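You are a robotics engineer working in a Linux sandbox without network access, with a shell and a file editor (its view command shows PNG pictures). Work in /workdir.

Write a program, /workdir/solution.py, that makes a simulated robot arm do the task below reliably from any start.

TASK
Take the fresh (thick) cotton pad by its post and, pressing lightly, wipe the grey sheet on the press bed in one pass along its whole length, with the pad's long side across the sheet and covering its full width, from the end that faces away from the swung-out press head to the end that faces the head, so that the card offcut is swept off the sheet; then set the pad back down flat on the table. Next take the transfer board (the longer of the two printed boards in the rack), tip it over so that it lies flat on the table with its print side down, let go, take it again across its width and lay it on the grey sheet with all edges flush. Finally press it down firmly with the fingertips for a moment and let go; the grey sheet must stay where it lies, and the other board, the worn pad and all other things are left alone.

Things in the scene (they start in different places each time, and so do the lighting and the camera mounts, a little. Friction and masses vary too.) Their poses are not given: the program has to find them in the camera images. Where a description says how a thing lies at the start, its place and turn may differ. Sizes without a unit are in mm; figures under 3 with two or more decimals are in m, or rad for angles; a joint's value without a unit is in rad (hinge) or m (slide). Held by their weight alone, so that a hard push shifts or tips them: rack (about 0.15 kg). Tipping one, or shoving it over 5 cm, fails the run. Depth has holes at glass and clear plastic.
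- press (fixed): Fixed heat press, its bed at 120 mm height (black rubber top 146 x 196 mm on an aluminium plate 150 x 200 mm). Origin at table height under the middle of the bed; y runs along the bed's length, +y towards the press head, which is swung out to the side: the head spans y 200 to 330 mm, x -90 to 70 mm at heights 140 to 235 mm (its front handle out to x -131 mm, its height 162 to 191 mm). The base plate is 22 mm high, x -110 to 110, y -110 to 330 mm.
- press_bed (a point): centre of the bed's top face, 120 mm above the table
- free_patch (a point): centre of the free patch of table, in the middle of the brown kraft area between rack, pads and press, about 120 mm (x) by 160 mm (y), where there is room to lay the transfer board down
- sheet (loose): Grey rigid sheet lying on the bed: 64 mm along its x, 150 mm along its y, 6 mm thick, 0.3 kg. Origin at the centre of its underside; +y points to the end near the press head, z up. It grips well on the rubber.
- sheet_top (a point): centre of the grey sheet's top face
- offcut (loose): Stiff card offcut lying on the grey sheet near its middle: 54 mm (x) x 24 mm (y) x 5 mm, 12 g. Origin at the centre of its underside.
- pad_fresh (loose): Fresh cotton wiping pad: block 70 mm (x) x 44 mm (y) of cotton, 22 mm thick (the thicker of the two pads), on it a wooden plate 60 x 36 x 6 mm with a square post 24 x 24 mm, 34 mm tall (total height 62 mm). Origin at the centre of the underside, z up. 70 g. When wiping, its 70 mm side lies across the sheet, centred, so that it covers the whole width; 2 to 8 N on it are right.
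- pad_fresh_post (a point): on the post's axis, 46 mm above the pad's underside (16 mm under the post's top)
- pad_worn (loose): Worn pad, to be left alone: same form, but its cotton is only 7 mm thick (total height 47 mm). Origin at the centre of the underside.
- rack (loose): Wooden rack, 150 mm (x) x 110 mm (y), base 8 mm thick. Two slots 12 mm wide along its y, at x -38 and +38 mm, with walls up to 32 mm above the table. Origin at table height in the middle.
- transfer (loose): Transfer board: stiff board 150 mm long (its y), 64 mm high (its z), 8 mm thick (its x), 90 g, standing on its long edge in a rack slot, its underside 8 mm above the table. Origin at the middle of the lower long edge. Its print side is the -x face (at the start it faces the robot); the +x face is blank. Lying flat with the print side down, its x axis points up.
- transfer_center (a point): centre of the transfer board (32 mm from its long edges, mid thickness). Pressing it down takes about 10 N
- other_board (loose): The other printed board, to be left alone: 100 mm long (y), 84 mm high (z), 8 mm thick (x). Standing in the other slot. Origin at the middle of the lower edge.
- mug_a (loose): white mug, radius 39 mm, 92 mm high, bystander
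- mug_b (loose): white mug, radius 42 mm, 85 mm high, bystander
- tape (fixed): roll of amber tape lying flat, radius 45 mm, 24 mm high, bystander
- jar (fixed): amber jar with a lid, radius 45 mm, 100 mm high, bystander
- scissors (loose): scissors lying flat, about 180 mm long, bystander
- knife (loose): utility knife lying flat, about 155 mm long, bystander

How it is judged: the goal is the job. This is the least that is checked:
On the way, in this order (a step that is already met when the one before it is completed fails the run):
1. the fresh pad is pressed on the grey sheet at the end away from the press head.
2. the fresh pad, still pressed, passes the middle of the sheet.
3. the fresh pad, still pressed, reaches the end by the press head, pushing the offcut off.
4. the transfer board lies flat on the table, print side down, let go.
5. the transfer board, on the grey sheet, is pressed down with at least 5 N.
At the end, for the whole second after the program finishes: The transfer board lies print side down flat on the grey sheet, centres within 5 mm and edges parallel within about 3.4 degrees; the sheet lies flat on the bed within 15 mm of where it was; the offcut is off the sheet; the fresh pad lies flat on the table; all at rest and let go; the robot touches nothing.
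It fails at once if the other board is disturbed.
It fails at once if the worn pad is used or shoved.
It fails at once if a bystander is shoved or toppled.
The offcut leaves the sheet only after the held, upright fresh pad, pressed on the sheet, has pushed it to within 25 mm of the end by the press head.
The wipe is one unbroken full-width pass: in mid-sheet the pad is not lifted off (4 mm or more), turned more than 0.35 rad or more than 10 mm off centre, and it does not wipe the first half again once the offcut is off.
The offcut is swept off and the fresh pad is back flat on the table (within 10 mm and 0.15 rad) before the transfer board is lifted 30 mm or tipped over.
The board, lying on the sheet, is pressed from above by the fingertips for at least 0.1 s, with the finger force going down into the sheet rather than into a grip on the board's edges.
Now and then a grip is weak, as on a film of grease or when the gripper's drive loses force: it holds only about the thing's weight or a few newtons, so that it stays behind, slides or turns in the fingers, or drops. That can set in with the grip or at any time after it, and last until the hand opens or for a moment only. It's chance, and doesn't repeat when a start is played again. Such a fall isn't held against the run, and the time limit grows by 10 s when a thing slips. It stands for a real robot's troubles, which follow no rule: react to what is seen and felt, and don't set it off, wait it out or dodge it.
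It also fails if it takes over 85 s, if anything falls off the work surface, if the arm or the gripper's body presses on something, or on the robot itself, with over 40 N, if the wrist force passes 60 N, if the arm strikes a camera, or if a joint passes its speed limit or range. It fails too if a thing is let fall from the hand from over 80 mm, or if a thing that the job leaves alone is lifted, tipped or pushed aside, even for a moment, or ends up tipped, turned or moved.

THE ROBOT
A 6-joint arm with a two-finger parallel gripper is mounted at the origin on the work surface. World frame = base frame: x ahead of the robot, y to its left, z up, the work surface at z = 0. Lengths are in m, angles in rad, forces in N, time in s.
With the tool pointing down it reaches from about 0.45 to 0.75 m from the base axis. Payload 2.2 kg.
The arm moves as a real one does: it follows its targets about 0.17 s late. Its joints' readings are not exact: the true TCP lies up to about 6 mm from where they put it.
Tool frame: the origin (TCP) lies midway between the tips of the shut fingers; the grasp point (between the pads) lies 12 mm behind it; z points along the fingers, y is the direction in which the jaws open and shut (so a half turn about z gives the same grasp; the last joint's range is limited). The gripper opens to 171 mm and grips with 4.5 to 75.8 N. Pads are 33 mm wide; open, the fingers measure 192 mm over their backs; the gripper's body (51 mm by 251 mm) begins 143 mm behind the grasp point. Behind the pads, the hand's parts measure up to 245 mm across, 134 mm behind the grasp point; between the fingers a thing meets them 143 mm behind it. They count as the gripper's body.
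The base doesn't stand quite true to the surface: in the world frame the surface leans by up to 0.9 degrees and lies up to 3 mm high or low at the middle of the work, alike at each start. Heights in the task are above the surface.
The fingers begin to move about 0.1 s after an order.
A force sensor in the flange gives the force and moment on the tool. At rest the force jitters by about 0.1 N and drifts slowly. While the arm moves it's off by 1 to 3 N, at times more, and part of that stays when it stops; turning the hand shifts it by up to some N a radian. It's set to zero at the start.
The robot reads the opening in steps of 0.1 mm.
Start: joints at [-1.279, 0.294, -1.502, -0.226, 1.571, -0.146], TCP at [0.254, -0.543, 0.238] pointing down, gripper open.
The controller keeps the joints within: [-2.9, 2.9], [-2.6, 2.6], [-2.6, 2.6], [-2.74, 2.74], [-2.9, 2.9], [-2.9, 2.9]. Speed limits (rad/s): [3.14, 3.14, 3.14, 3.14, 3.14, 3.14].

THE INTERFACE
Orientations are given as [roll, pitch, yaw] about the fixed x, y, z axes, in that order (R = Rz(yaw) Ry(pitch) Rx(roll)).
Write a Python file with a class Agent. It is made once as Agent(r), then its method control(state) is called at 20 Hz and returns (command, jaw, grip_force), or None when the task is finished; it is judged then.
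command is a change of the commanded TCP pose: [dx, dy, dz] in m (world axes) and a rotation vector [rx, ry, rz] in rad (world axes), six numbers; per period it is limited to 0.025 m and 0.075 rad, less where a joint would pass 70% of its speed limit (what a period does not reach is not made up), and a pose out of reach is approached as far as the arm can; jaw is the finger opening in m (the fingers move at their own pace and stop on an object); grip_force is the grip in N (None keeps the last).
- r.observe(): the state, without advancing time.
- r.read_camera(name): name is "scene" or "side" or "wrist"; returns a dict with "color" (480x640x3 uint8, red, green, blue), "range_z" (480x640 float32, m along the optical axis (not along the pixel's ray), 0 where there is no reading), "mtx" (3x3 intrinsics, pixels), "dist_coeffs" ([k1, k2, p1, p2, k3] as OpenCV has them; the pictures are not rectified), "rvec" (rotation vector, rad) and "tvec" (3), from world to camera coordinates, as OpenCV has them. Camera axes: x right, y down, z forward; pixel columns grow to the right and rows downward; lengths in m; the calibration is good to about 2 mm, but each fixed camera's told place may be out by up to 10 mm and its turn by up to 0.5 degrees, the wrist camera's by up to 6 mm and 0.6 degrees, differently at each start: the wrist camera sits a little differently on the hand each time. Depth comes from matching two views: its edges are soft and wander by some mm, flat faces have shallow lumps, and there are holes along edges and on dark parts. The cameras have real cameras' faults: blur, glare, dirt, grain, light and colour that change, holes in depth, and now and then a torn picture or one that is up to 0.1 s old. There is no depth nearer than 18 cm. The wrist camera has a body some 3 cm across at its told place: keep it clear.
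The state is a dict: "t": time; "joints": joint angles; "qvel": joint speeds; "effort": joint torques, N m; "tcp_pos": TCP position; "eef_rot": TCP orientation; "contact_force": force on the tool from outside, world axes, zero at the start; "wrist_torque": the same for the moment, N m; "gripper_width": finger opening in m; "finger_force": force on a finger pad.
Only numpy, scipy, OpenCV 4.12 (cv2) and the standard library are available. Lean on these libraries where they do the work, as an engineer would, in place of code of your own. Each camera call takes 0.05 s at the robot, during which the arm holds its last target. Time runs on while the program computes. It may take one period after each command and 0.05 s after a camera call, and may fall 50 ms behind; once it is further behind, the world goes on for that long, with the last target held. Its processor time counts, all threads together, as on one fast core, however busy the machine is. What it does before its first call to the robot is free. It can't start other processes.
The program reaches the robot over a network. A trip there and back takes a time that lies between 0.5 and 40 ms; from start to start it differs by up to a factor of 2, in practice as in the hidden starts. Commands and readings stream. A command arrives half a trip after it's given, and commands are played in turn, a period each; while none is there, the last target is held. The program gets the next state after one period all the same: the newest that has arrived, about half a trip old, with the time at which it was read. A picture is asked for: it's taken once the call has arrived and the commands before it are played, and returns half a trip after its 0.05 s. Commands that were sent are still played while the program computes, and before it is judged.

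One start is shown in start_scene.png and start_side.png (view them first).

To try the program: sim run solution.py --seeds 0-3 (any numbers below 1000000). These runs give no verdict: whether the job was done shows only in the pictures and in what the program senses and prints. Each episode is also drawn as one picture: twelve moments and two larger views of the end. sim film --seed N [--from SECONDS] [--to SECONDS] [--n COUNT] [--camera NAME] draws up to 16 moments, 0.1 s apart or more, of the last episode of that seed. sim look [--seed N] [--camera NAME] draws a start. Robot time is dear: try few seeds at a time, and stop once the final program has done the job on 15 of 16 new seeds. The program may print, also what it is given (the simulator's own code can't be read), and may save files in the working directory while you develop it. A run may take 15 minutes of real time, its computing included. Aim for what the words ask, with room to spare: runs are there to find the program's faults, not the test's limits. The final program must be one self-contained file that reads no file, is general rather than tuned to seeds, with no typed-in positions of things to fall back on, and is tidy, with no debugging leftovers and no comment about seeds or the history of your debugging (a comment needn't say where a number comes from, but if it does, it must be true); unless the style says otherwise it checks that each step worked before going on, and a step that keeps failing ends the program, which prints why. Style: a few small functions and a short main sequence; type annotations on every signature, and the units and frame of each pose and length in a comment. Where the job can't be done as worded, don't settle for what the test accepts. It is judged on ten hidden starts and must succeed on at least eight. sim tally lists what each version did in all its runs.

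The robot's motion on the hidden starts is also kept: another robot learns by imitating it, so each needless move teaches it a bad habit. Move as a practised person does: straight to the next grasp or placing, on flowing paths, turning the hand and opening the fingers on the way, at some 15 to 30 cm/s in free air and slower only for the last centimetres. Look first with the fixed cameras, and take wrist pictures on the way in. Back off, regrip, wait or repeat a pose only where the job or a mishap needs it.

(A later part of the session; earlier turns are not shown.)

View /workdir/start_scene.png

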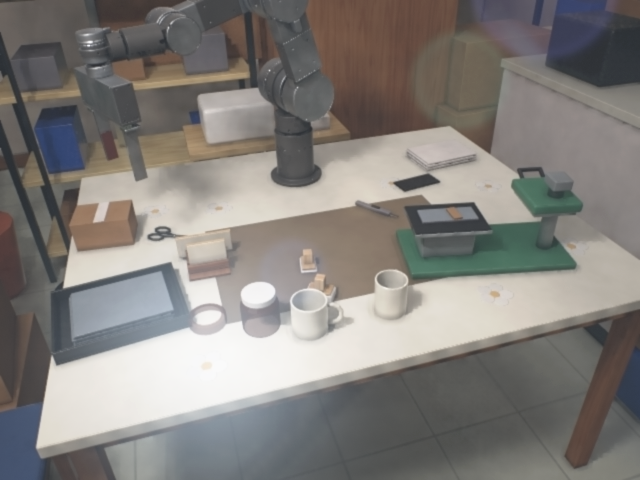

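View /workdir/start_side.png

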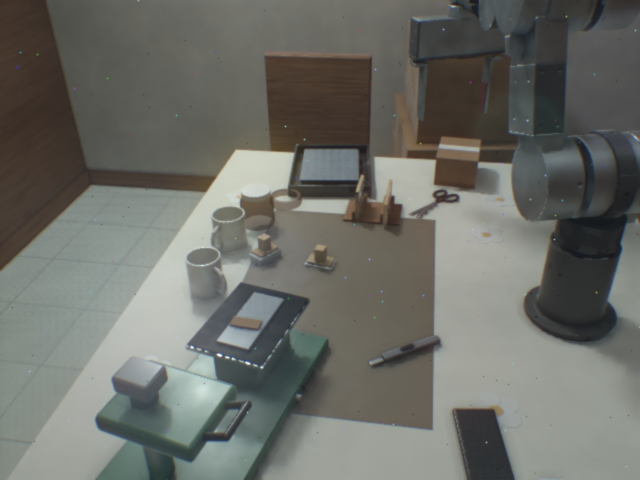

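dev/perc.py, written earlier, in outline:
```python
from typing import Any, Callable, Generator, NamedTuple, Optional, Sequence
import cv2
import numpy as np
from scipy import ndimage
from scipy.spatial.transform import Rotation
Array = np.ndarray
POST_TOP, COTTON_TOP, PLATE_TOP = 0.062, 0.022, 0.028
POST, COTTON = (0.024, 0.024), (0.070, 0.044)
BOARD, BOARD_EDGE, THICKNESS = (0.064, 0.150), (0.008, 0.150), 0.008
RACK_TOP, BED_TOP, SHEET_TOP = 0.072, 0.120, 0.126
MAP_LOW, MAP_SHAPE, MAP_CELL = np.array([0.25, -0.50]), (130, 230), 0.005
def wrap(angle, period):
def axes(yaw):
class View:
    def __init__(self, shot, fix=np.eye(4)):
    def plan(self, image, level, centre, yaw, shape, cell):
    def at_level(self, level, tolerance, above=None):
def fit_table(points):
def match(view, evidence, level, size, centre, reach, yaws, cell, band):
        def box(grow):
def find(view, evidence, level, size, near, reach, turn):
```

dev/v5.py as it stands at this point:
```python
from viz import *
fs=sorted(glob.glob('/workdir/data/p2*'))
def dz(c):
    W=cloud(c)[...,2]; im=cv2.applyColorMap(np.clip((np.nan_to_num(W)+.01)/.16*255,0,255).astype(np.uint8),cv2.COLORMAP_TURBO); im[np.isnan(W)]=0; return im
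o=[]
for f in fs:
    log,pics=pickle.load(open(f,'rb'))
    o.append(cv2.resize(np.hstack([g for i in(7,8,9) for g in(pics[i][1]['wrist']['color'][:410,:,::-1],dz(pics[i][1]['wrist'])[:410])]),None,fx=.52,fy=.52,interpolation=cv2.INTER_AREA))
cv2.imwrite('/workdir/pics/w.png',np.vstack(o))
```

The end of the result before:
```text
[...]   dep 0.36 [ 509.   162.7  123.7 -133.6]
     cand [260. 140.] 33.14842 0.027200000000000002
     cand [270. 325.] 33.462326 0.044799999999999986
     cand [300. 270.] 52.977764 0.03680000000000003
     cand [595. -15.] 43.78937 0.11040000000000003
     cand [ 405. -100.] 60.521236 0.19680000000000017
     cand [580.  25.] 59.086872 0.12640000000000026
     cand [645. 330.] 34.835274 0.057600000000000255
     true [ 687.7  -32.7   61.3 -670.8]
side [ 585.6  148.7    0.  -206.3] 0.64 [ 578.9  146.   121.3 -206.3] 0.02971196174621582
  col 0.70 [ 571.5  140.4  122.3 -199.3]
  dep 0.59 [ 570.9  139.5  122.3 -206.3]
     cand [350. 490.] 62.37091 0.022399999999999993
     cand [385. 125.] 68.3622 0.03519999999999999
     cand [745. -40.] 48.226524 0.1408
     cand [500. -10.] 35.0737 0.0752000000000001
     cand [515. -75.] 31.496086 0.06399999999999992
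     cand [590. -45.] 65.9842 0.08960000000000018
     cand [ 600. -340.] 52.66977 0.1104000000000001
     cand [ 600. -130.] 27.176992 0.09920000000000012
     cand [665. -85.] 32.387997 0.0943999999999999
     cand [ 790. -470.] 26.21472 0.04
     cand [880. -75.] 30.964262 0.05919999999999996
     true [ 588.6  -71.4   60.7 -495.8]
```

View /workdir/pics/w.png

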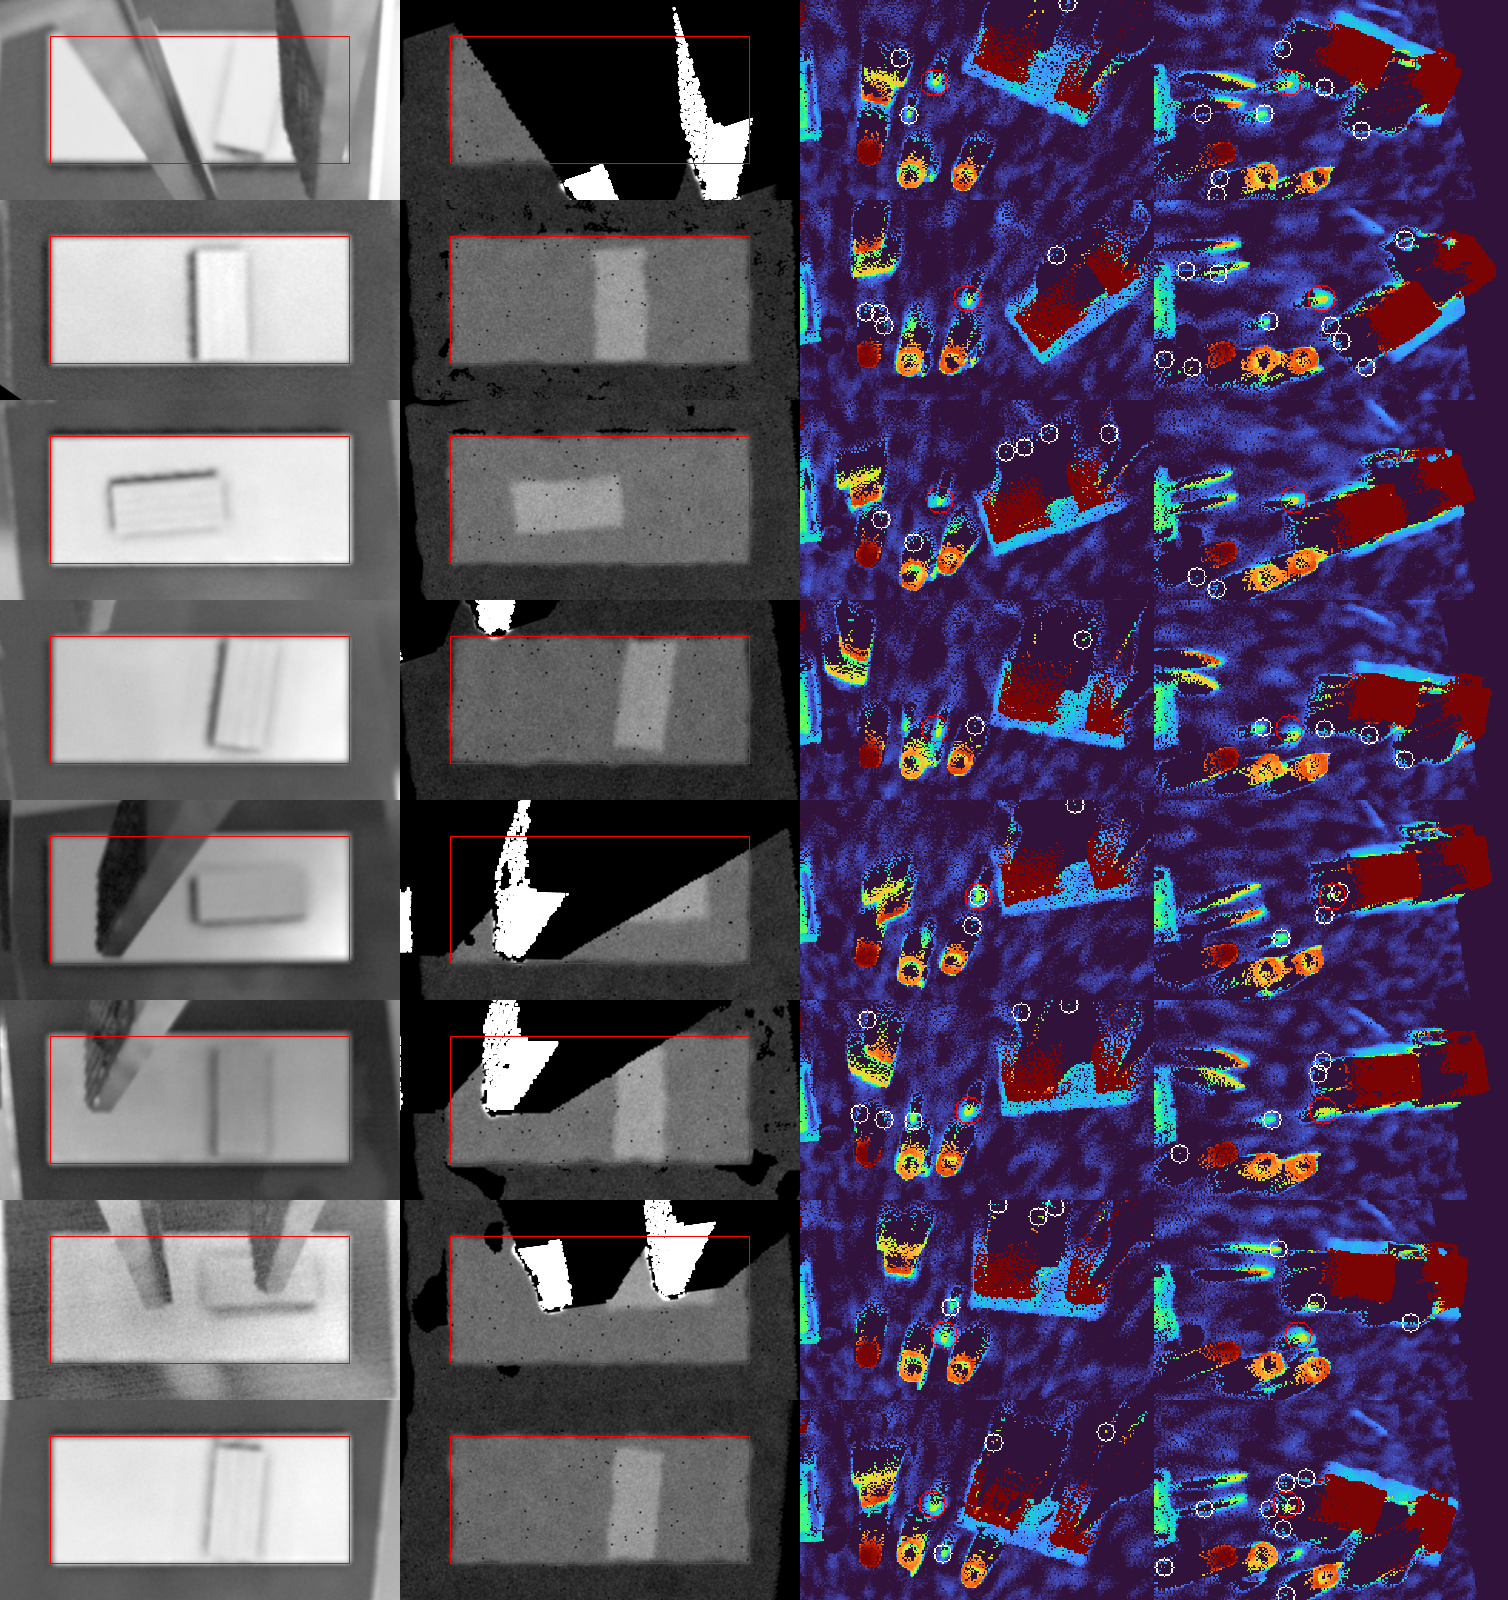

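```bash
cd /workdir/dev; cat > t3.py <<'E'
from perc import *
import pickle,glob,time
np.set_printoptions(precision=0,suppress=True,linewidth=200)
fs=sorted(glob.glob('/workdir/data/p2*'))
def cells(p): return tuple(((p[:,:2]-MAP_LOW)/MAP_CELL).astype(int).T)
def inside(p):
    c=(p[:,:2]-MAP_LOW)/MAP_CELL; return (c>=0).all(1)&(c<MAP_SHAPE).all(1)
def count(v,lo,hi):
    p=v.points[(v.height>lo)&(v.height<hi)];p=p[inside(p)]
    return np.bincount(np.ravel_multi_index(cells(p),MAP_SHAPE),minlength=np.prod(MAP_SHAPE)).reshape(MAP_SHAPE).astype(np.float32)
out=[]
for f in fs:
    log,pics=pickle.load(open(f,'rb'))
    sc,sd=View(pics[0][1]['scene']),View(pics[0][1]['side'])
    S=0
    for v in(sc,sd):
        mid=np.minimum(count(v,.028,.06),4);tall=np.minimum(count(v,.066,.25),4)
        g=ndimage.gaussian_filter
        S=S+np.maximum(g(mid,2.5)-2*g(mid,8)-4*g(tall,5),0)
    v=View(pics[7][1]['wrist']);s,pad=find(v,v.at_level(.062,.007),.062,POST,np.array([.62,0,0,0]),.13,.78)
    c=np.argwhere((S==ndimage.maximum_filter(S,15))&(S>0.02));c=c[np.argsort(-S[tuple(c.T)])]
    print(pad[:2]*1000,[( (MAP_LOW+k*MAP_CELL)*1000,round(float(S[tuple(k)]),2)) for k in c[:5]])
    free=0;occ=0
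    for i in (3,5,7,8,9):
        v=View(pics[i][1]['wrist']);free=free+count(v,-.004,.004);occ=occ+count(v,.005,.13)
    im=np.zeros(MAP_SHAPE+(3,),np.uint8);im[occ>0]=(0,0,255);im[free>2*occ]=200
    im[30::20,::3]=(255,0,0);im[::3,::20]=(255,0,0)
    out.append(cv2.resize(im,None,fx=3,fy=3,interpolation=0))
cv2.imwrite('/workdir/pics/w.png',np.hstack([np.vstack(out[:4]),np.vstack(out[4:])]))
E
OMP_NUM_THREADS=1 OPENCV_FOR_THREADS_NUM=1 python3 t3.py | sed 's/array//g'
```

View /workdir/pics/w.png

```text
[518. -68.] [(([515., -65.]), 2.08), (([ 620., -150.]), 1.53), (([ 520., -190.]), 0.99), (([ 540., -500.]), 0.76), (([ 495., -260.]), 0.55)]
[567.  45.] [(([570.,  45.]), 2.06), (([ 645., -140.]), 1.19), (([ 465., -210.]), 1.08), (([ 660., -500.]), 1.03), (([ 590., -500.]), 0.64)]
[572. -50.] [(([575., -50.]), 1.91), (([ 520., -360.]), 1.11), (([ 485., -265.]), 0.93), (([ 565., -255.]), 0.81), (([ 655., -500.]), 0.59)]
[668. -65.] [(([680., -50.]), 1.59), (([ 660., -160.]), 1.55), (([ 515., -310.]), 1.1), (([ 665., -500.]), 0.89), (([ 535., -500.]), 0.31)]
[561.  76.] [(([695., -90.]), 1.35), (([560.,  75.]), 1.07), (([ 530., -180.]), 1.06), (([ 675., -500.]), 0.8), (([ 575., -280.]), 0.71)]
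[608.  46.] [(([610.,  50.]), 2.12), (([ 635., -135.]), 1.62), (([ 520., -235.]), 0.8), (([ 560., -500.]), 0.74), (([ 660., -500.]), 0.7)]
[688. -33.] [(([695., -25.]), 1.64), (([590.,  -5.]), 0.88), (([ 400., -240.]), 0.86), (([ 405., -110.]), 0.81), (([ 530., -500.]), 0.58)]
[589. -71.] [(([745., -35.]), 1.45), (([595., -70.]), 1.4), (([ 570., -225.]), 0.84), (([ 515., -315.]), 0.71), (([ 500., -235.]), 0.65)]
```

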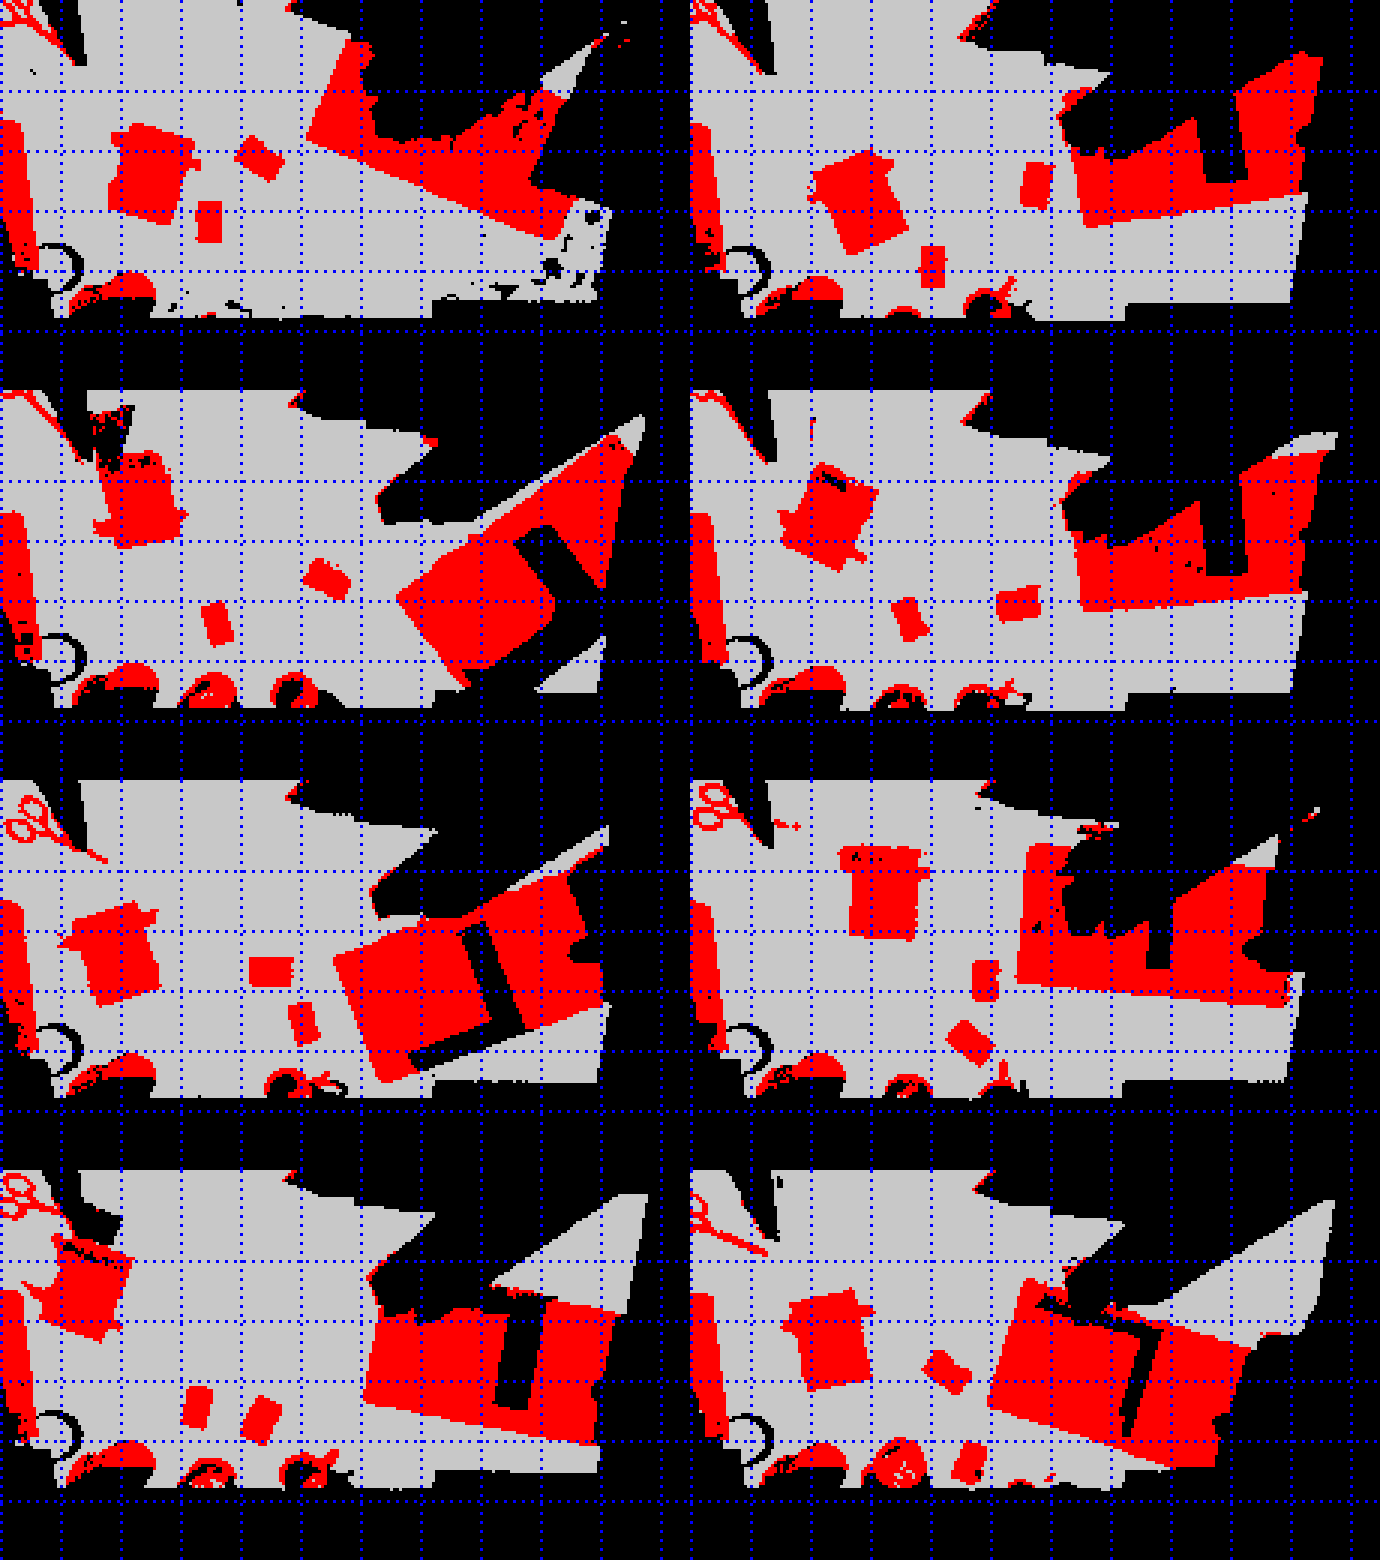

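```bash
cd /workdir; cat > solution.py <<'E'
"""Wipe the sheet on the press bed, tip the transfer board over, lay it on the sheet and press it.

Units are m, rad, N and s. Positions are in the base frame unless a comment says otherwise.
A "level" is a height above the table. The "pose" of a thing is [x, y, z, yaw] of the middle of
its top face, yaw being the direction of its x axis. A "hand pose" is [x, y, z, yaw, lean] of the
TCP: the fingers point down, the jaws open across yaw, and lean tilts the wrist towards yaw.
"""
from typing import Any, Callable, Generator, Iterator, Optional, Sequence

import cv2
import numpy as np
from scipy import ndimage
from scipy.spatial.transform import Rotation

Array = np.ndarray
Command = tuple[Array, float, float]
Motion = Generator[Command, None, Any]
Size = tuple[float, float]

# Sizes along a thing's own x and y, m.
POST, COTTON = (0.024, 0.024), (0.070, 0.044)
BOARD, BOARD_EDGE = (0.064, 0.150), (0.008, 0.150)  # lying (like the sheet) and standing
# Heights above a thing's own underside, m.
POST_TOP, PLATE_TOP, COTTON_TOP, THICKNESS = 0.062, 0.028, 0.022, 0.008
# Levels, m.
BASE_TOP, RACKED_TOP, BED_TOP, SHEET_TOP = 0.022, 0.072, 0.120, 0.126
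SUPPORTS = (0.0, BASE_TOP, BED_TOP, SHEET_TOP)  # where a dropped thing can come to lie
HOVER = 0.150  # fingertips pass over everything but the press head

PAD_GRIP = 0.031  # fingertips above the pad's underside, m
END_GRIP = 0.016  # fingertips below the standing board's top edge, m
TIP_ANGLE = 0.55  # lean of the board when its lower edge meets the table, rad
WIPE_FORCE, PRESS_FORCE = 4.5, 11.0  # N

PERIOD, LAG = 0.05, 0.2  # s
OPEN = 0.171  # m
START = np.array([0.254, -0.543, 0.238, -1.133, 0.0])  # hand pose commanded at the start
X, Y, Z, YAW, LEAN = np.eye(5)  # unit steps of a hand pose

# Plan of the table within the arm's reach: corner [x, y] in m, number of cells, cell size in m.
MAP_LOW, MAP_SHAPE, CELL = np.array([0.25, -0.50]), (130, 230), 0.005


class Mishap(Exception):
    """A step did not work; it may be tried again."""


def wrap(angle: float, period: float) -> float:
    return (angle + period / 2) % period - period / 2


def axes(yaw: float) -> Array:
    """Rows: the x and y axes of a thing turned by yaw, in the base frame's xy plane."""
    return np.array([[np.cos(yaw), np.sin(yaw)], [-np.sin(yaw), np.cos(yaw)]])


def at(pose: Array, x: float = 0.0, y: float = 0.0, z: float = 0.0, turn: float = 0.0,
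       lean: float = 0.0) -> Array:
    """The hand pose at x, y, z (m, in the frame of pose), turned from it by turn (rad)."""
    return np.r_[pose[:2] + np.array([x, y]) @ axes(pose[3]), pose[2] + z, pose[3] + turn, lean]


def attitude(hand_pose: Array) -> Rotation:
    return Rotation.from_euler("xyz", [np.pi, hand_pose[4], hand_pose[3]])


def reachable(xy: Array, z: float, yaw: float, lean: float) -> Array:
    """Whether the elbow is neither folded up nor stretched out at these hand poses (xy: n x 2)."""
    tool = attitude(np.array([0, 0, 0, yaw, lean])).apply([0, 0, 1.0])
    wrist = xy - 0.3176 * tool[:2]  # link lengths in m
    radius = np.sqrt(np.maximum((wrist ** 2).sum(-1) - 0.0875 ** 2, 1e-6))
    swing = np.arctan2(wrist[..., 1], wrist[..., 0]) - np.arctan2(0.0875, radius)
    pitch = np.arctan2(-tool[2], tool[0] * np.cos(swing) + tool[1] * np.sin(swing))
    span = np.hypot(radius - 0.2224 * np.sin(pitch),
                    z - 0.3176 * tool[2] - 0.3192 - 0.2224 * np.cos(pitch))
    return (span > 0.19) & (span < 0.57)


# ---------------------------------------------------------------- seeing

class View:
    """One undistorted picture, with each pixel's place (base frame, m) and level (m)."""

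    def __init__(self, shot: dict, correction: Optional[Array] = None) -> None:
        """correction: 4 x 4 transform from the told camera frame to the true one."""
        self.k = k = shot["mtx"]
        grid, _ = cv2.initUndistortRectifyMap(k, shot["dist_coeffs"], None, k, (640, 480), cv2.CV_32FC2)
        self.colour = cv2.remap(shot["color"], grid, None, cv2.INTER_LINEAR).astype(np.float32)
        self.grey = cv2.cvtColor(self.colour, cv2.COLOR_RGB2GRAY)
        depth = cv2.remap(shot["range_z"], grid, None, cv2.INTER_NEAREST)
        depth[depth == 0] = np.nan
        told = np.vstack([np.c_[cv2.Rodrigues(shot["rvec"])[0], shot["tvec"]], [0, 0, 0, 1]])
        self.to_camera = told if correction is None else correction @ told
        u = np.float32((np.arange(640) - k[0, 2]) / k[0, 0])
        v = np.float32((np.arange(480) - k[1, 2]) / k[1, 1])[:, None]
        self.points = cv2.transform(cv2.merge([depth * u, depth * v, depth]),
                                    np.linalg.inv(self.to_camera)[:3])
        self.table = fit_table(self.points[::6, ::6].reshape(-1, 3))
        self.level = cv2.transform(self.points, np.insert(-self.table, 2, 1.0)[None])

    def plan(self, image: Array, level: float, pose: Array, shape: Sequence[int], cell: float) -> Array:
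        """The image as seen from above on a level: centred on pose, rows along its x, cell in m."""
        step = axes(pose[3])[::-1].T * cell
        xy = np.vstack([np.c_[step, pose[:2] - step @ (np.array(shape[::-1]) - 1) / 2], [0, 0, 1]])
        to_base = np.insert(xy, 2, self.table @ xy + level * xy[2], axis=0)
        return cv2.warpPerspective(image, self.k @ self.to_camera[:3] @ to_base, tuple(shape[::-1]),
                                   flags=cv2.INTER_LINEAR | cv2.WARP_INVERSE_MAP)

    def flush_with(self, level: float, below: float, above: float) -> Array:
        """Evidence per pixel: 1 on the level, -1 well below it, 0 if hidden by something higher."""
        drop = level - self.level
        return np.where(drop > -above, np.clip(1.5 - 1.5 * drop / below, -1, 1), 0).astype(np.float32)

    def count(self, low: float, high: float) -> Array:
        """Number of pixels between two levels in each cell of the table plan."""
        cells = (self.points[(self.level > low) & (self.level < high)][:, :2] - MAP_LOW) / CELL
        return cv2.calcHist([np.float32(cells)[:, None]], [0, 1], None, MAP_SHAPE,
                            [0, MAP_SHAPE[0], 0, MAP_SHAPE[1]])


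def fit_table(points: Array) -> Array:
    """The table's plane [a, b, c], z = a x + b y + c, from points (n x 3, base frame, m)."""
    points = points[np.abs(points[:, 2]) < 0.03]
    if len(points) < 100:
        raise Mishap("the table is not in the picture")
    basis, z = np.c_[points[:, :2], np.ones(len(points))], points[:, 2]
    plane = np.array([0, 0, np.percentile(z, 30)])
    for band in (0.008, 0.005, 0.003, 0.002):
        near = np.abs(z - basis @ plane) < band
        plane = np.linalg.lstsq(basis[near], z[near], rcond=None)[0]
    return plane


def match(view: View, evidence: Array, level: float, size: Size, near: Array, reach: float,
          turns: Array, cell: float, band: float) -> tuple[float, Array]:
    """Score and pose of the rectangle with the most evidence just inside and least just outside."""
    inner = 2 * np.round(np.array(size) / cell / 2).astype(int)
    rim, span = round(band / cell), round(reach / cell)
    core, n = min(rim, inner.min() // 2), 2 * span + 1
    best = (-np.inf, near)
    for yaw in near[3] + turns:
        total = cv2.integral(view.plan(evidence, level, np.r_[near[:3], yaw], inner + 2 * (rim + span), cell))
        score = np.zeros((n, n))
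        for weight, grow in ((2, 0), (-1, rim), (-1, -core)):
            a, (b, c) = rim - grow, inner + rim + grow
            score += weight * (total[b:b + n, c:c + n] - total[a:a + n, c:c + n]
                               - total[b:b + n, a:a + n] + total[a:a + n, a:a + n])
        score = cv2.GaussianBlur(score, (5, 5), 0.8) / (np.prod(inner + 2 * rim) - np.prod(inner - 2 * core))
        peak = np.unravel_index(score.argmax(), score.shape)
        if score[peak] > best[0]:
            xy = near[:2] + (np.array(peak) - span) * cell @ axes(yaw)
            best = score[peak], np.r_[xy, view.table @ np.r_[xy, 1] + level, yaw]
    return best


def find(view: View, evidence: Array, level: float, size: Size, near: Array, reach: float,
         turn: float) -> tuple[float, Array]:
    """Score (at most 1) and pose of a rectangle within reach (m) and turn (rad) of the pose near."""
    step = 0.007 / max(size)
    n = np.ceil(turn / step)
    score, pose = match(view, evidence, level, size, near, reach, step * np.arange(-n, n + 1), 0.002, 0.006)
    fine = step * np.linspace(-0.75, 0.75, 11)
    return score, match(view, evidence, level, size, pose, 0.004, fine, 0.0005, 0.003)[1]


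def find_pad(view: View, near: Array, reach: float, supports: Sequence[float]) -> Optional[Array]:
    """Pose of the upright fresh pad, at the top of its post."""
    for support in supports:
        top, cotton = support + POST_TOP, support + COTTON_TOP
        score, post = find(view, view.flush_with(top, 0.007, 0.007), top, POST, near, reach, np.pi / 4)
        check, block = find(view, view.flush_with(cotton, 0.011, 0.012), cotton, COTTON, post, 0.006, np.pi / 2)
        if score > 0.4 and check > 0.35:
            return np.r_[(post[:2] + block[:2]) / 2, post[2], block[3]]
    return None


def find_sheet(view: View, near: Array, reach: float, turn: float, use_depth: bool) -> Array:
    """Pose of the grey sheet, which is brighter and higher than the bed around it."""
    dark, bright = np.percentile(view.plan(view.grey, SHEET_TOP, near, (60, 90), 0.002), [25, 80])
    evidence = np.float32(np.clip((2 * view.grey - dark - bright) / (bright - dark + 1e-3), -1, 1))
    if use_depth:
        evidence[cv2.dilate(np.uint8(view.level > SHEET_TOP + 0.012), np.ones((9, 9))) > 0] = 0
        evidence = (evidence + view.flush_with(SHEET_TOP, 0.0045, 0.008)) / 2
    score, pose = find(view, evidence, SHEET_TOP, BOARD, near, reach, turn)
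    if score < 0.2:
        raise Mishap("the grey sheet is not to be seen")
    return pose


def find_press(view: View) -> Array:
    """Rough pose of the bed, its y axis pointing at the head."""
    centres = []
    for low, high in ((BED_TOP - 0.01, BED_TOP + 0.015), (0.15, 0.24)):
        labels, n = ndimage.label(ndimage.binary_opening(view.count(low, high) > 0, np.ones((4, 4))))
        if n == 0:
            raise Mishap("the press is not to be seen")
        largest = labels == 1 + np.bincount(labels.ravel())[1:].argmax()
        centres.append(MAP_LOW + CELL * (np.array(ndimage.center_of_mass(largest)) + 0.5))
    dx, dy = centres[1] - centres[0]
    return np.r_[centres[0], BED_TOP, np.arctan2(-dx, dy)]


def offcut_tint(view: View, sheet: Array) -> Array:
    """How much browner than the rest the sheet is, per mm from its end away from the head."""
    red, _, blue = cv2.split(view.plan(view.colour, SHEET_TOP, sheet, (54, 150), 0.001))
    tint = cv2.blur((red - blue) / (red + blue + 1), (3, 15))
    return (tint - np.median(tint)).max(0)


def guess_pads(views: Sequence[View]) -> list[Array]:
    """Rough poses of small lone things as high as a pad, the likeliest first."""
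    score = np.zeros(MAP_SHAPE)
    for view in views:
        low, tall = np.minimum(view.count(0.028, 0.06), 4), np.minimum(view.count(0.066, 0.25), 4)
        blob = ndimage.gaussian_filter(low, 2.5) - 2 * ndimage.gaussian_filter(low, 8)
        score += np.maximum(blob - 4 * ndimage.gaussian_filter(tall, 5), 0)
    peaks = np.argwhere((score == ndimage.maximum_filter(score, 15)) & (score > 0.2))
    places = MAP_LOW + CELL * (peaks[np.argsort(-score[tuple(peaks.T)])] + 0.5)
    return [np.r_[xy, 0.0, 0.0] for xy in places[reachable(places, HOVER, 0.0, 0.0)]]


def find_standing(view: View, near: Array, reach: float) -> tuple[float, Array]:
    """Score and rough pose of the transfer board's top edge in the rack."""
    return find(view, view.flush_with(RACKED_TOP, 0.008, 0.007), RACKED_TOP, BOARD_EDGE, near, reach, 0.7)


def measure_standing(view: View, rough: Array) -> Optional[Array]:
    """Pose of the standing board's top edge, if its whole length is in the picture."""
    solid = cv2.morphologyEx(view.level, cv2.MORPH_GRADIENT, np.ones((3, 3))) < 0.012
    points = view.points[solid & (view.level > 0.056) & (view.level < RACKED_TOP + 0.004)]
    local = (points[:, :2] - rough[:2]) @ axes(rough[3]).T
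    points = points[(np.abs(local[:, 0]) < 0.015) & (np.abs(local[:, 1]) < 0.11)]
    if len(points) < 200:
        return None
    dx, dy, x, y = cv2.fitLine(points[:, :2], cv2.DIST_HUBER, 0.003, 1e-4, 1e-4).ravel()
    yaw = wrap(np.arctan2(-dx, dy), np.pi)
    across, along = axes(yaw) @ (points[:, :2] - (x, y)).T
    ends = np.percentile(along, [0.5, 99.5])
    if abs(np.ptp(ends) - BOARD[1]) > 0.008:
        return None
    top = np.percentile(points[:, 2], 90)
    return at(np.array([x, y, top, yaw]), np.median(across[points[:, 2] > top - 0.002]), ends.mean())[:4]


def find_lying(view: View, near: Array, reach: float, turn: float,
               supports: Sequence[float]) -> Optional[Array]:
    """Pose of the transfer board lying flat."""
    for support in supports:
        top = support + THICKNESS
        score, pose = find(view, view.flush_with(top, 0.006, 0.005), top, BOARD, near, reach, turn)
        if score > 0.4:
            return pose
    return None


def calibrate_wrist(shots: Sequence[dict], state: dict) -> Array:
    """The wrist camera's correction (4 x 4), from where it sees the open fingers of the resting hand."""
    tool = np.eye(4)
    tool[:3] = np.c_[Rotation.from_euler("xyz", state["eef_rot"]).as_matrix(), state["tcp_pos"]]
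    corners = []  # of each fingertip, on the pad's face and the camera's side: tool frame, m
    for shot in shots:
        view = View(shot)
        points = cv2.transform(view.points, np.linalg.inv(tool)[:3]).reshape(-1, 3)
        points = points[points[:, 2] < 0.015]
        for side in (-1, 1):
            x, y, _ = points[(points[:, 1] * side > 0.06) & (np.abs(points[:, 2] + 0.034) < 0.016)].T
            front = np.percentile(x, 95)
            face = np.median(y[x < front - 0.006])
            front = np.median(x[((y - face) * side > 0.002) & (x > front - 0.004)])
            on_face = (np.abs(points[:, 1] - face) < 0.001) & (np.abs(points[:, 0] - front + 0.016) < 0.011)
            corners.append([front, face, np.percentile(points[on_face, 2], 99)])
    left, right = np.nanmedian(np.reshape(corners, (-1, 2, 3)), axis=0)
    error = np.eye(4)  # from the true tool frame to the one the camera tells
    error[:3, :3] = Rotation.from_euler("z", np.arctan2(left[0] - right[0], right[1] - left[1])).as_matrix()
    error[:3, 3] = (left + right) / 2 - (0.0155, 0.0, -0.0055)
    from_tool = view.to_camera @ tool
    return from_tool @ error @ np.linalg.inv(from_tool)


def choose_patch(free: Array, board: Array, sheet: Array, lean: float) -> Array:
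    """Pose for the tipped board with room for it and the fingers; lean: the hand's at touchdown."""
    room = ndimage.distance_transform_edt(np.pad(free, 1))[1:-1, 1:-1]
    xy = MAP_LOW + CELL * (np.argwhere(room * CELL > 0.045) + 0.5)
    # Discs [x, y, radius] (m, frame of the lying board) that cover the board and the fingers.
    discs = [(x, y * side, r) for side in (-1, 1) for x, y, r in
             ((-0.015, 0.058, 0.025), (0.025, 0.058, 0.025), (-0.018, 0.08, 0.025), (0.005, 0.08, 0.025))]
    discs += [(-0.04, 0.0, 0.025), (0.04, 0.0, 0.025)]
    best = (-np.inf, None)
    for yaw in np.arange(-0.7, 0.71, 0.1):
        gap = np.min([ndimage.map_coordinates(room, ((xy + np.array([x, y]) @ axes(yaw) - MAP_LOW) / CELL - 0.5).T,
                                              order=1) * CELL - r for x, y, r in discs], axis=0)
        way = np.linalg.norm(xy - board[:2], axis=1) + np.linalg.norm(xy - sheet[:2], axis=1)
        merit = np.minimum(gap, 0.035) - 0.05 * way - 0.006 * (abs(yaw - board[3]) + abs(yaw - sheet[3]))
        good = (gap > 0.003) & reachable(xy, 0.045, yaw, lean) & reachable(xy, HOVER, yaw, lean)
        good &= reachable(xy - 0.02 * axes(yaw)[0], 0.0, yaw, 0.0) & reachable(xy, HOVER + 0.02, yaw, 0.0)
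        if good.any() and merit[good].max() > best[0]:
            best = merit[good].max(), np.r_[xy[good][merit[good].argmax()], 0.0, yaw]
    if best[1] is None:
        raise Mishap("there is no room to lay the board down")
    return best[1]


# ---------------------------------------------------------------- moving

class Hand:
    """Moves the TCP by smooth strokes that add up, so that one flows into the next."""

    def __init__(self) -> None:
        self.state: dict = {}
        self.sent, self.goal = START.copy(), START.copy()  # hand poses: commanded, and where strokes end
        self.strokes: list[list] = []  # each: [change of hand pose, duration in s, time run in s]
        self.jaw, self.grip = OPEN, 20.0  # m, N
        self.held: Optional[float] = None  # width of the thing in the fingers, m
        self.forces: list[float] = []  # upward force on the hand, N, one reading a period

    def tick(self) -> Motion:
        """Play one period and check that the held thing is still there."""
        for stroke in self.strokes:
            stroke[2] += PERIOD
        self.strokes = [s for s in self.strokes if s[2] < s[1]]
        step = self.goal - sum(d * (1 + np.cos(np.pi * t / end)) / 2 for d, end, t in self.strokes) - self.sent
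        step /= max(1.0, np.linalg.norm(step[:3]) / 0.02, np.linalg.norm(step[3:]) / 0.072)
        turn = attitude(self.sent + step) * attitude(self.sent).inv()
        self.sent += step
        yield np.r_[step[:3], turn.as_rotvec()], self.jaw, self.grip
        self.forces.append(self.state["contact_force"][2])
        if self.held and self.state["gripper_width"] < self.held - 0.005:
            self.held = None
            raise Mishap("it slipped out of the fingers")

    def wait(self, seconds: float) -> Motion:
        for _ in range(round(seconds / PERIOD)):
            yield from self.tick()

    def start(self, change: Array, seconds: Optional[float] = None) -> float:
        """Begin a stroke (a change of hand pose) and return its duration in s."""
        seconds = seconds or max(np.linalg.norm(change[:3]) / 0.22 + 0.25, np.linalg.norm(change[3:]) / 0.92)
        self.goal = self.goal + change
        self.strokes.append([change, seconds, 0.0])
        return seconds

    def move(self, change: Array, lead: float = 0.0, seconds: Optional[float] = None) -> Motion:
        """Make a stroke, handing on to the next one lead seconds before it ends."""
        yield from self.wait(self.start(change, seconds) - lead)

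    def travel(self, target: Array, sink: float) -> Motion:
        """Go to a hand pose, rising first if it is higher; return while sinking on by sink (m)."""
        rise = target[2] - self.goal[2]
        if rise > 0.005:
            yield from self.move(rise * Z, lead=0.45 if rise > 0.06 else 0.2)
        yield from self.move(target - self.goal, lead=0.3)
        yield from self.move(-sink * Z, lead=0.45, seconds=0.95)

    def descend(self, target: Array, lead: float = 0.0) -> Motion:
        """Line up with a hand pose early on the way down to it."""
        change = target - self.goal
        aside = self.start(change - change[2] * Z)
        yield from self.wait(aside - 0.4)
        yield from self.move(change[2] * Z, lead, abs(change[2]) / 0.17 + 0.3)

    def touch(self, force: float, depth: float) -> Motion:
        """Creep down by at most depth (m) until force (N) is felt; return the free reading in N."""
        zero = float(np.mean(self.forces[-4:]))
        for _ in range(round(depth / 0.0006)):
            if self.forces[-1] - zero > force:
                return zero
            self.goal = self.goal - 0.0006 * Z
            yield from self.tick()
        raise Mishap("nothing was felt where a surface should be")

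    def bear(self, zero: float, force: float, seconds: float) -> Motion:
        """Keep pressing down with force (N) over the free reading zero."""
        for _ in range(round(seconds / PERIOD)):
            self.goal = self.goal + np.clip(4e-5 * (self.forces[-1] - zero - force), -4e-4, 4e-4) * Z
            yield from self.tick()

    def grasp(self, width: float, force: float) -> Motion:
        """Close on a thing of the given width (m) with force (N)."""
        self.jaw, self.grip = 0.0, force
        for _ in range(30):
            before = self.state["gripper_width"]
            yield from self.tick()
            now = self.state["gripper_width"]
            if abs(now - width) < 0.004 and before - now < 0.0003 and self.state["finger_force"] > 0:
                self.held = width
                return
            if now < width - 0.005:
                break
        raise Mishap("the fingers did not close on it")

    def release(self, opening: float) -> Motion:
        """Open towards opening (m) until the fingers are clear of the held thing."""
        clear = min(self.state["gripper_width"] + 0.006, opening - 0.001)
        self.held, self.jaw = None, opening
        for _ in range(20):
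            yield from self.tick()
            if self.state["gripper_width"] > clear:
                return
        raise Mishap("the fingers did not open")

    def halt(self) -> None:
        self.strokes, self.goal = [], self.sent.copy()


# ---------------------------------------------------------------- the job

class Agent:
    def __init__(self, r: Any) -> None:
        self.r, self.hand = r, Hand()
        self.seen_free, self.seen_taken = np.zeros(MAP_SHAPE), np.zeros(MAP_SHAPE)  # pixels per cell
        self.pad: Optional[Array] = None  # pose of the fresh pad, last seen
        self.home: Optional[Array] = None  # its pose at the start
        self.board: Optional[Array] = None  # pose of the transfer board, last seen
        self.script = self.main()

    def control(self, state: dict) -> Optional[Command]:
        self.hand.state = state
        return next(self.script, None)

    def main(self) -> Iterator[Command]:
        for step in (self.survey, self.wipe, self.return_pad, self.tip_board, self.lay_board, self.press_board):
            for _ in range(4):
                try:
                    yield from step()
                    break
                except Mishap as mishap:
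                    print(f"{self.hand.state['t']:.1f} s, {step.__name__}: {mishap}")
                    self.hand.halt()
            else:
                print(f"Giving up: {step.__name__} keeps failing.")
                return

    def look(self) -> View:
        """Take a wrist picture and add it to the table plan."""
        view = View(self.r.read_camera("wrist"), self.correction)
        if not self.hand.held:
            self.seen_free += view.count(-0.004, 0.004)
            self.seen_taken += view.count(0.005, 0.135)
        return view

    def survey(self) -> Motion:
        """Find the sheet, the offcut and the likely pads with the fixed cameras."""
        side, scene = View(self.r.read_camera("side")), View(self.r.read_camera("scene"))
        self.correction = calibrate_wrist([self.r.read_camera("wrist") for _ in range(3)], self.hand.state)
        self.sheet = self.sheet_from_side = find_sheet(side, find_press(side), 0.04, 0.45, use_depth=False)
        tint = offcut_tint(side, self.sheet)
        self.tint = tint[15:-15].max()
        self.offcut_from = 0.001 * (np.argmax(tint[15:] > self.tint / 2) + 15) - BOARD[1] / 2  # sheet's y, m
        self.guesses = guess_pads([side, scene])
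        yield from self.hand.tick()

    def take_pad(self) -> Motion:
        hand = self.hand
        hand.jaw = OPEN
        for guess in self.guesses:
            seconds = hand.start(np.r_[guess[:2], HOVER, 0.0, 0.0] - hand.goal)
            yield from hand.wait(0.7 * seconds)
            view = self.look()
            self.pad = find_pad(view, guess, 0.25, SUPPORTS[:1])
            yield from hand.tick()
            self.rack_score, self.board = find_standing(view, np.r_[hand.sent[:3], 0.0], 0.25)
            if self.pad is not None:
                break
        turn = wrap(self.pad[3] - self.sheet[3], np.pi) + self.sheet[3] - self.pad[3]
        yield from hand.travel(np.r_[self.pad[:2], HOVER, self.pad[3] + turn, 0.0], 0.015)
        self.pad = find_pad(self.look(), self.pad, 0.02, SUPPORTS[:1])
        self.pad[3] = hand.goal[3] + wrap(self.pad[3] - hand.goal[3], np.pi)
        self.home = self.pad
        hand.jaw = 0.05
        yield from hand.descend(at(self.pad, z=PAD_GRIP - POST_TOP))
        yield from hand.grasp(POST[1], 25.0)

    def wipe(self) -> Motion:
        hand = self.hand
        yield from self.take_pad()
        first = np.clip(self.offcut_from - COTTON[1] / 2 - 0.006, -0.074, -0.058)  # sheet's y, m
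        yield from hand.travel(at(self.sheet, y=first - 0.015, z=PAD_GRIP + 0.04), 0.01)
        self.sheet = find_sheet(self.look(), self.sheet, 0.035, 0.1, use_depth=True)
        yield from hand.descend(at(self.sheet, y=first, z=PAD_GRIP + 0.004))
        zero = yield from hand.touch(1.5, 0.015)
        yield from hand.bear(zero, WIPE_FORCE, 1.0)
        stroke = (at(self.sheet, y=0.064) - hand.goal) * (X + Y)
        yield from hand.bear(zero, WIPE_FORCE, hand.start(stroke, 2.0) + LAG)

    def return_pad(self) -> Motion:
        hand = self.hand
        place = at(self.home, z=PAD_GRIP - POST_TOP)
        yield from hand.move(0.03 * Z, lead=0.2)
        yield from hand.move((place - hand.goal) * (1 - Z), lead=0.3)
        tint = offcut_tint(View(self.r.read_camera("side")), self.sheet_from_side)
        print("tint", self.tint, tint.max(), self.offcut_from)
        yield from hand.descend(place + 0.003 * Z)
        yield from hand.touch(1.5, 0.012)
        yield from hand.release(0.06)

    def tip_board(self) -> Motion:
        hand = self.hand
        yield from hand.move((HOVER - hand.goal[2]) * Z, lead=0.4)
        hand.jaw = OPEN
        board = self.board
        lean = next((a for a in np.arange(0.5, 0, -0.05) if reachable(board[:2], HOVER + 0.02, board[3], a)), 0.0)
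        yield from hand.travel(np.r_[board[:2], HOVER, board[3], lean], 0.015)
        view = self.look()
        board = measure_standing(view, board)
        hand.start((at(board, lean=lean) - hand.goal) * (1 - Z))
        yield from hand.tick()
        patch = choose_patch(self.seen_free > 2 * self.seen_taken, board, self.sheet, lean - TIP_ANGLE)
        patch[2] = view.table @ np.r_[patch[:2], 1]
        yield from hand.descend(at(board, z=-END_GRIP, lean=lean))
        yield from hand.grasp(BOARD[1], 20.0)
        arm = BOARD[0] - END_GRIP  # from the board's lower edge to the fingertips, m
        down = at(patch, x=0.041 - arm * np.sin(TIP_ANGLE), z=0.002 + arm * np.cos(TIP_ANGLE), lean=lean - TIP_ANGLE)
        yield from hand.move((HOVER + 0.005 - hand.goal[2]) * Z, lead=0.2)
        yield from hand.move((down - hand.goal) * (1 - Z), lead=0.35)
        hand.grip = 7.0
        yield from hand.descend(down, lead=0.15)
        change = at(patch, x=-0.02, z=0.003) - hand.goal
        hand.start(change * (X + Y), 0.8)
        yield from hand.move(change * (Z + LEAN), seconds=1.2)
        yield from hand.release(OPEN)
        self.board = patch

    def lay_board(self) -> Motion:
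        hand = self.hand
        yield from hand.travel(at(self.board, z=HOVER, turn=np.pi / 2), 0.02)
        board = find_lying(self.look(), self.board, 0.04, 0.3, SUPPORTS[:1])
        hand.jaw = 0.09
        yield from hand.descend(at(board, z=0.004 - THICKNESS, turn=np.pi / 2))
        yield from hand.touch(1.5, 0.012)
        yield from hand.move((hand.state["tcp_pos"][2] + 0.0015 - hand.goal[2]) * Z, seconds=0.15)
        yield from hand.grasp(BOARD[0], 30.0)
        yield from hand.travel(at(self.sheet, y=-0.09, z=0.04, turn=np.pi / 2), 0.01)
        self.sheet = find_sheet(self.look(), self.sheet, 0.02, 0.1, use_depth=True)
        yield from hand.descend(at(self.sheet, z=0.006, turn=np.pi / 2))
        yield from hand.touch(1.5, 0.015)
        yield from hand.release(0.08)
        yield from hand.move(0.02 * Z)
        self.look()

    def press_board(self) -> Motion:
        hand = self.hand
        hand.jaw = 0.025
        yield from hand.wait(0.3)
        yield from hand.descend(at(self.sheet, z=THICKNESS + 0.004, turn=np.pi / 2))
        zero = yield from hand.touch(1.5, 0.012)
        yield from hand.bear(zero, PRESS_FORCE, 1.5)
        yield from hand.move(0.08 * Z)
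        yield from hand.wait(LAG)
        self.look()
E
cat > dev/tail.py <<'E'


# ======== development recorder ========
import pickle as _pk, time as _tm, traceback as _tb, sys as _sys
_Agent = Agent
class _Rec:
    def __init__(s, r, ag): s.r, s.ag = r, ag
    def observe(s): return s.r.observe()
    def read_camera(s, n):
        c = s.r.read_camera(n); s.ag.shots.append((s.ag.hand.state['t'], n, c, s.ag.hand.state, s.ag.where())); return c
class Agent(_Agent):
    def __init__(s, r):
        s.shots, s.log, s.notes = [], [], []
        super().__init__(_Rec(r, s))
        for name in [n for n in globals() if n.startswith(('find_', 'measure_', 'choose_'))]:
            def w(f, name=name):
                def g(*a, **k):
                    o = f(*a, **k); s.notes.append((s.hand.state['t'], name, np.copy(o) if isinstance(o, np.ndarray) else o)); return o
                return g
            globals()[name] = w(globals()[name])
    def where(s):
        f = _sys._getframe(); o = []
        while f: o.append(f.f_code.co_name); f = f.f_back
        return '/'.join(x for x in o[::-1] if x in _Agent.__dict__ and x not in ('control', 'main'))
    def control(s, st):
        try: c = super().control(st)
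        except Exception: print(_tb.format_exc()); c = None
        g, o = s.script, []
        while g is not None and hasattr(g, 'gi_code'): o.append(g.gi_code.co_name); g = g.gi_yieldfrom
        s.log.append((st, s.hand.sent.copy(), s.hand.jaw, s.hand.grip, '/'.join(o[1:-1])))
        if c is None:
            for n in ('side', 'wrist'): s.r.read_camera(n)
            name = 'r_%d' % (_tm.time() * 1000); print('saved', name, 't=%.1f' % st['t'])
            _pk.dump(dict(log=s.log, shots=s.shots, notes=s.notes, corr=getattr(s, 'correction', None)), open('/workdir/data/%s.pkl' % name, 'wb'))
        return c
E
cat > dev/go.sh <<'E'
#!/bin/bash
cd /workdir; cat solution.py dev/tail.py > dev/recorded.py; sim run dev/recorded.py --seeds $1
E
cat > dev/show.py <<'E'
import pickle,sys,numpy as np
np.set_printoptions(precision=1,suppress=True,linewidth=200)
d=pickle.load(open('/workdir/data/%s.pkl'%sys.argv[1],'rb'))
a,b=(float(sys.argv[2]),float(sys.argv[3])) if len(sys.argv)>2 else (0,0)
k=int(sys.argv[4]) if len(sys.argv)>4 else 1
if a==b:
    for t,n,o in d['notes']: print('%.2f'%t,n,o*1000 if isinstance(o,np.ndarray) else o)
    last=None
    for st,p,j,g,w in d['log']:
        if w!=last: print('%.2f'%st['t'],w,p*1000,st['contact_force'],st['gripper_width'].__round__(4));last=w
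for st,p,j,g,w in d['log'][::k]:
    if a<=st['t']<b: print('%.2f'%st['t'],w,p*1000,(st['tcp_pos']-p[:3])*1000,st['contact_force'],'%.1f %.1f'%(st['gripper_width']*1000,st['finger_force']))
E
chmod +x dev/go.sh; dev/go.sh 0
```

```text
seed 0: ran (27.98 s)
  peaks (forces smoothed over 0.04 s; joint_speed as a share of its limit): {'wrist_N': 30.04, 'joint_speed': 0.69}
  printed:
    tint 0.3204568 0.07273017 0.0040000000000000036
    25.5 s, lay_board: the fingers did not close on it
    Traceback (most recent call last):
      File "/workdir/dev/recorded.py", line 575, in control
        try: c = super().control(st)
                 ~~~~~~~~~~~~~~~^^^^
      File "/workdir/dev/recorded.py", line 418, in control
        return next(self.script, None)
      File "/workdir/dev/recorded.py", line 424, in main
        yield from step()
      File "/workdir/dev/recorded.py", line 528, in lay_board
        yield from hand.descend(at(board, z=0.004 - THICKNESS, turn=np.pi / 2))
                                ~~^^^^^^^^^^^^^^^^^^^^^^^^^^^^^^^^^^^^^^^^^^^^
      File "/workdir/dev/recorded.py", line 60, in at
        return np.r_[pose[:2] + np.array([x, y]) @ axes(pose[3]), pose[2] + z, pose[3] + turn, lean]
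                     ~~~~^^^^
    TypeError: 'NoneType' object is not subscriptable
    
    saved r_1799219488303 t=26.5
seed 0 drawn, picture: /workdir/pics/film_19_0.png
1 run
```

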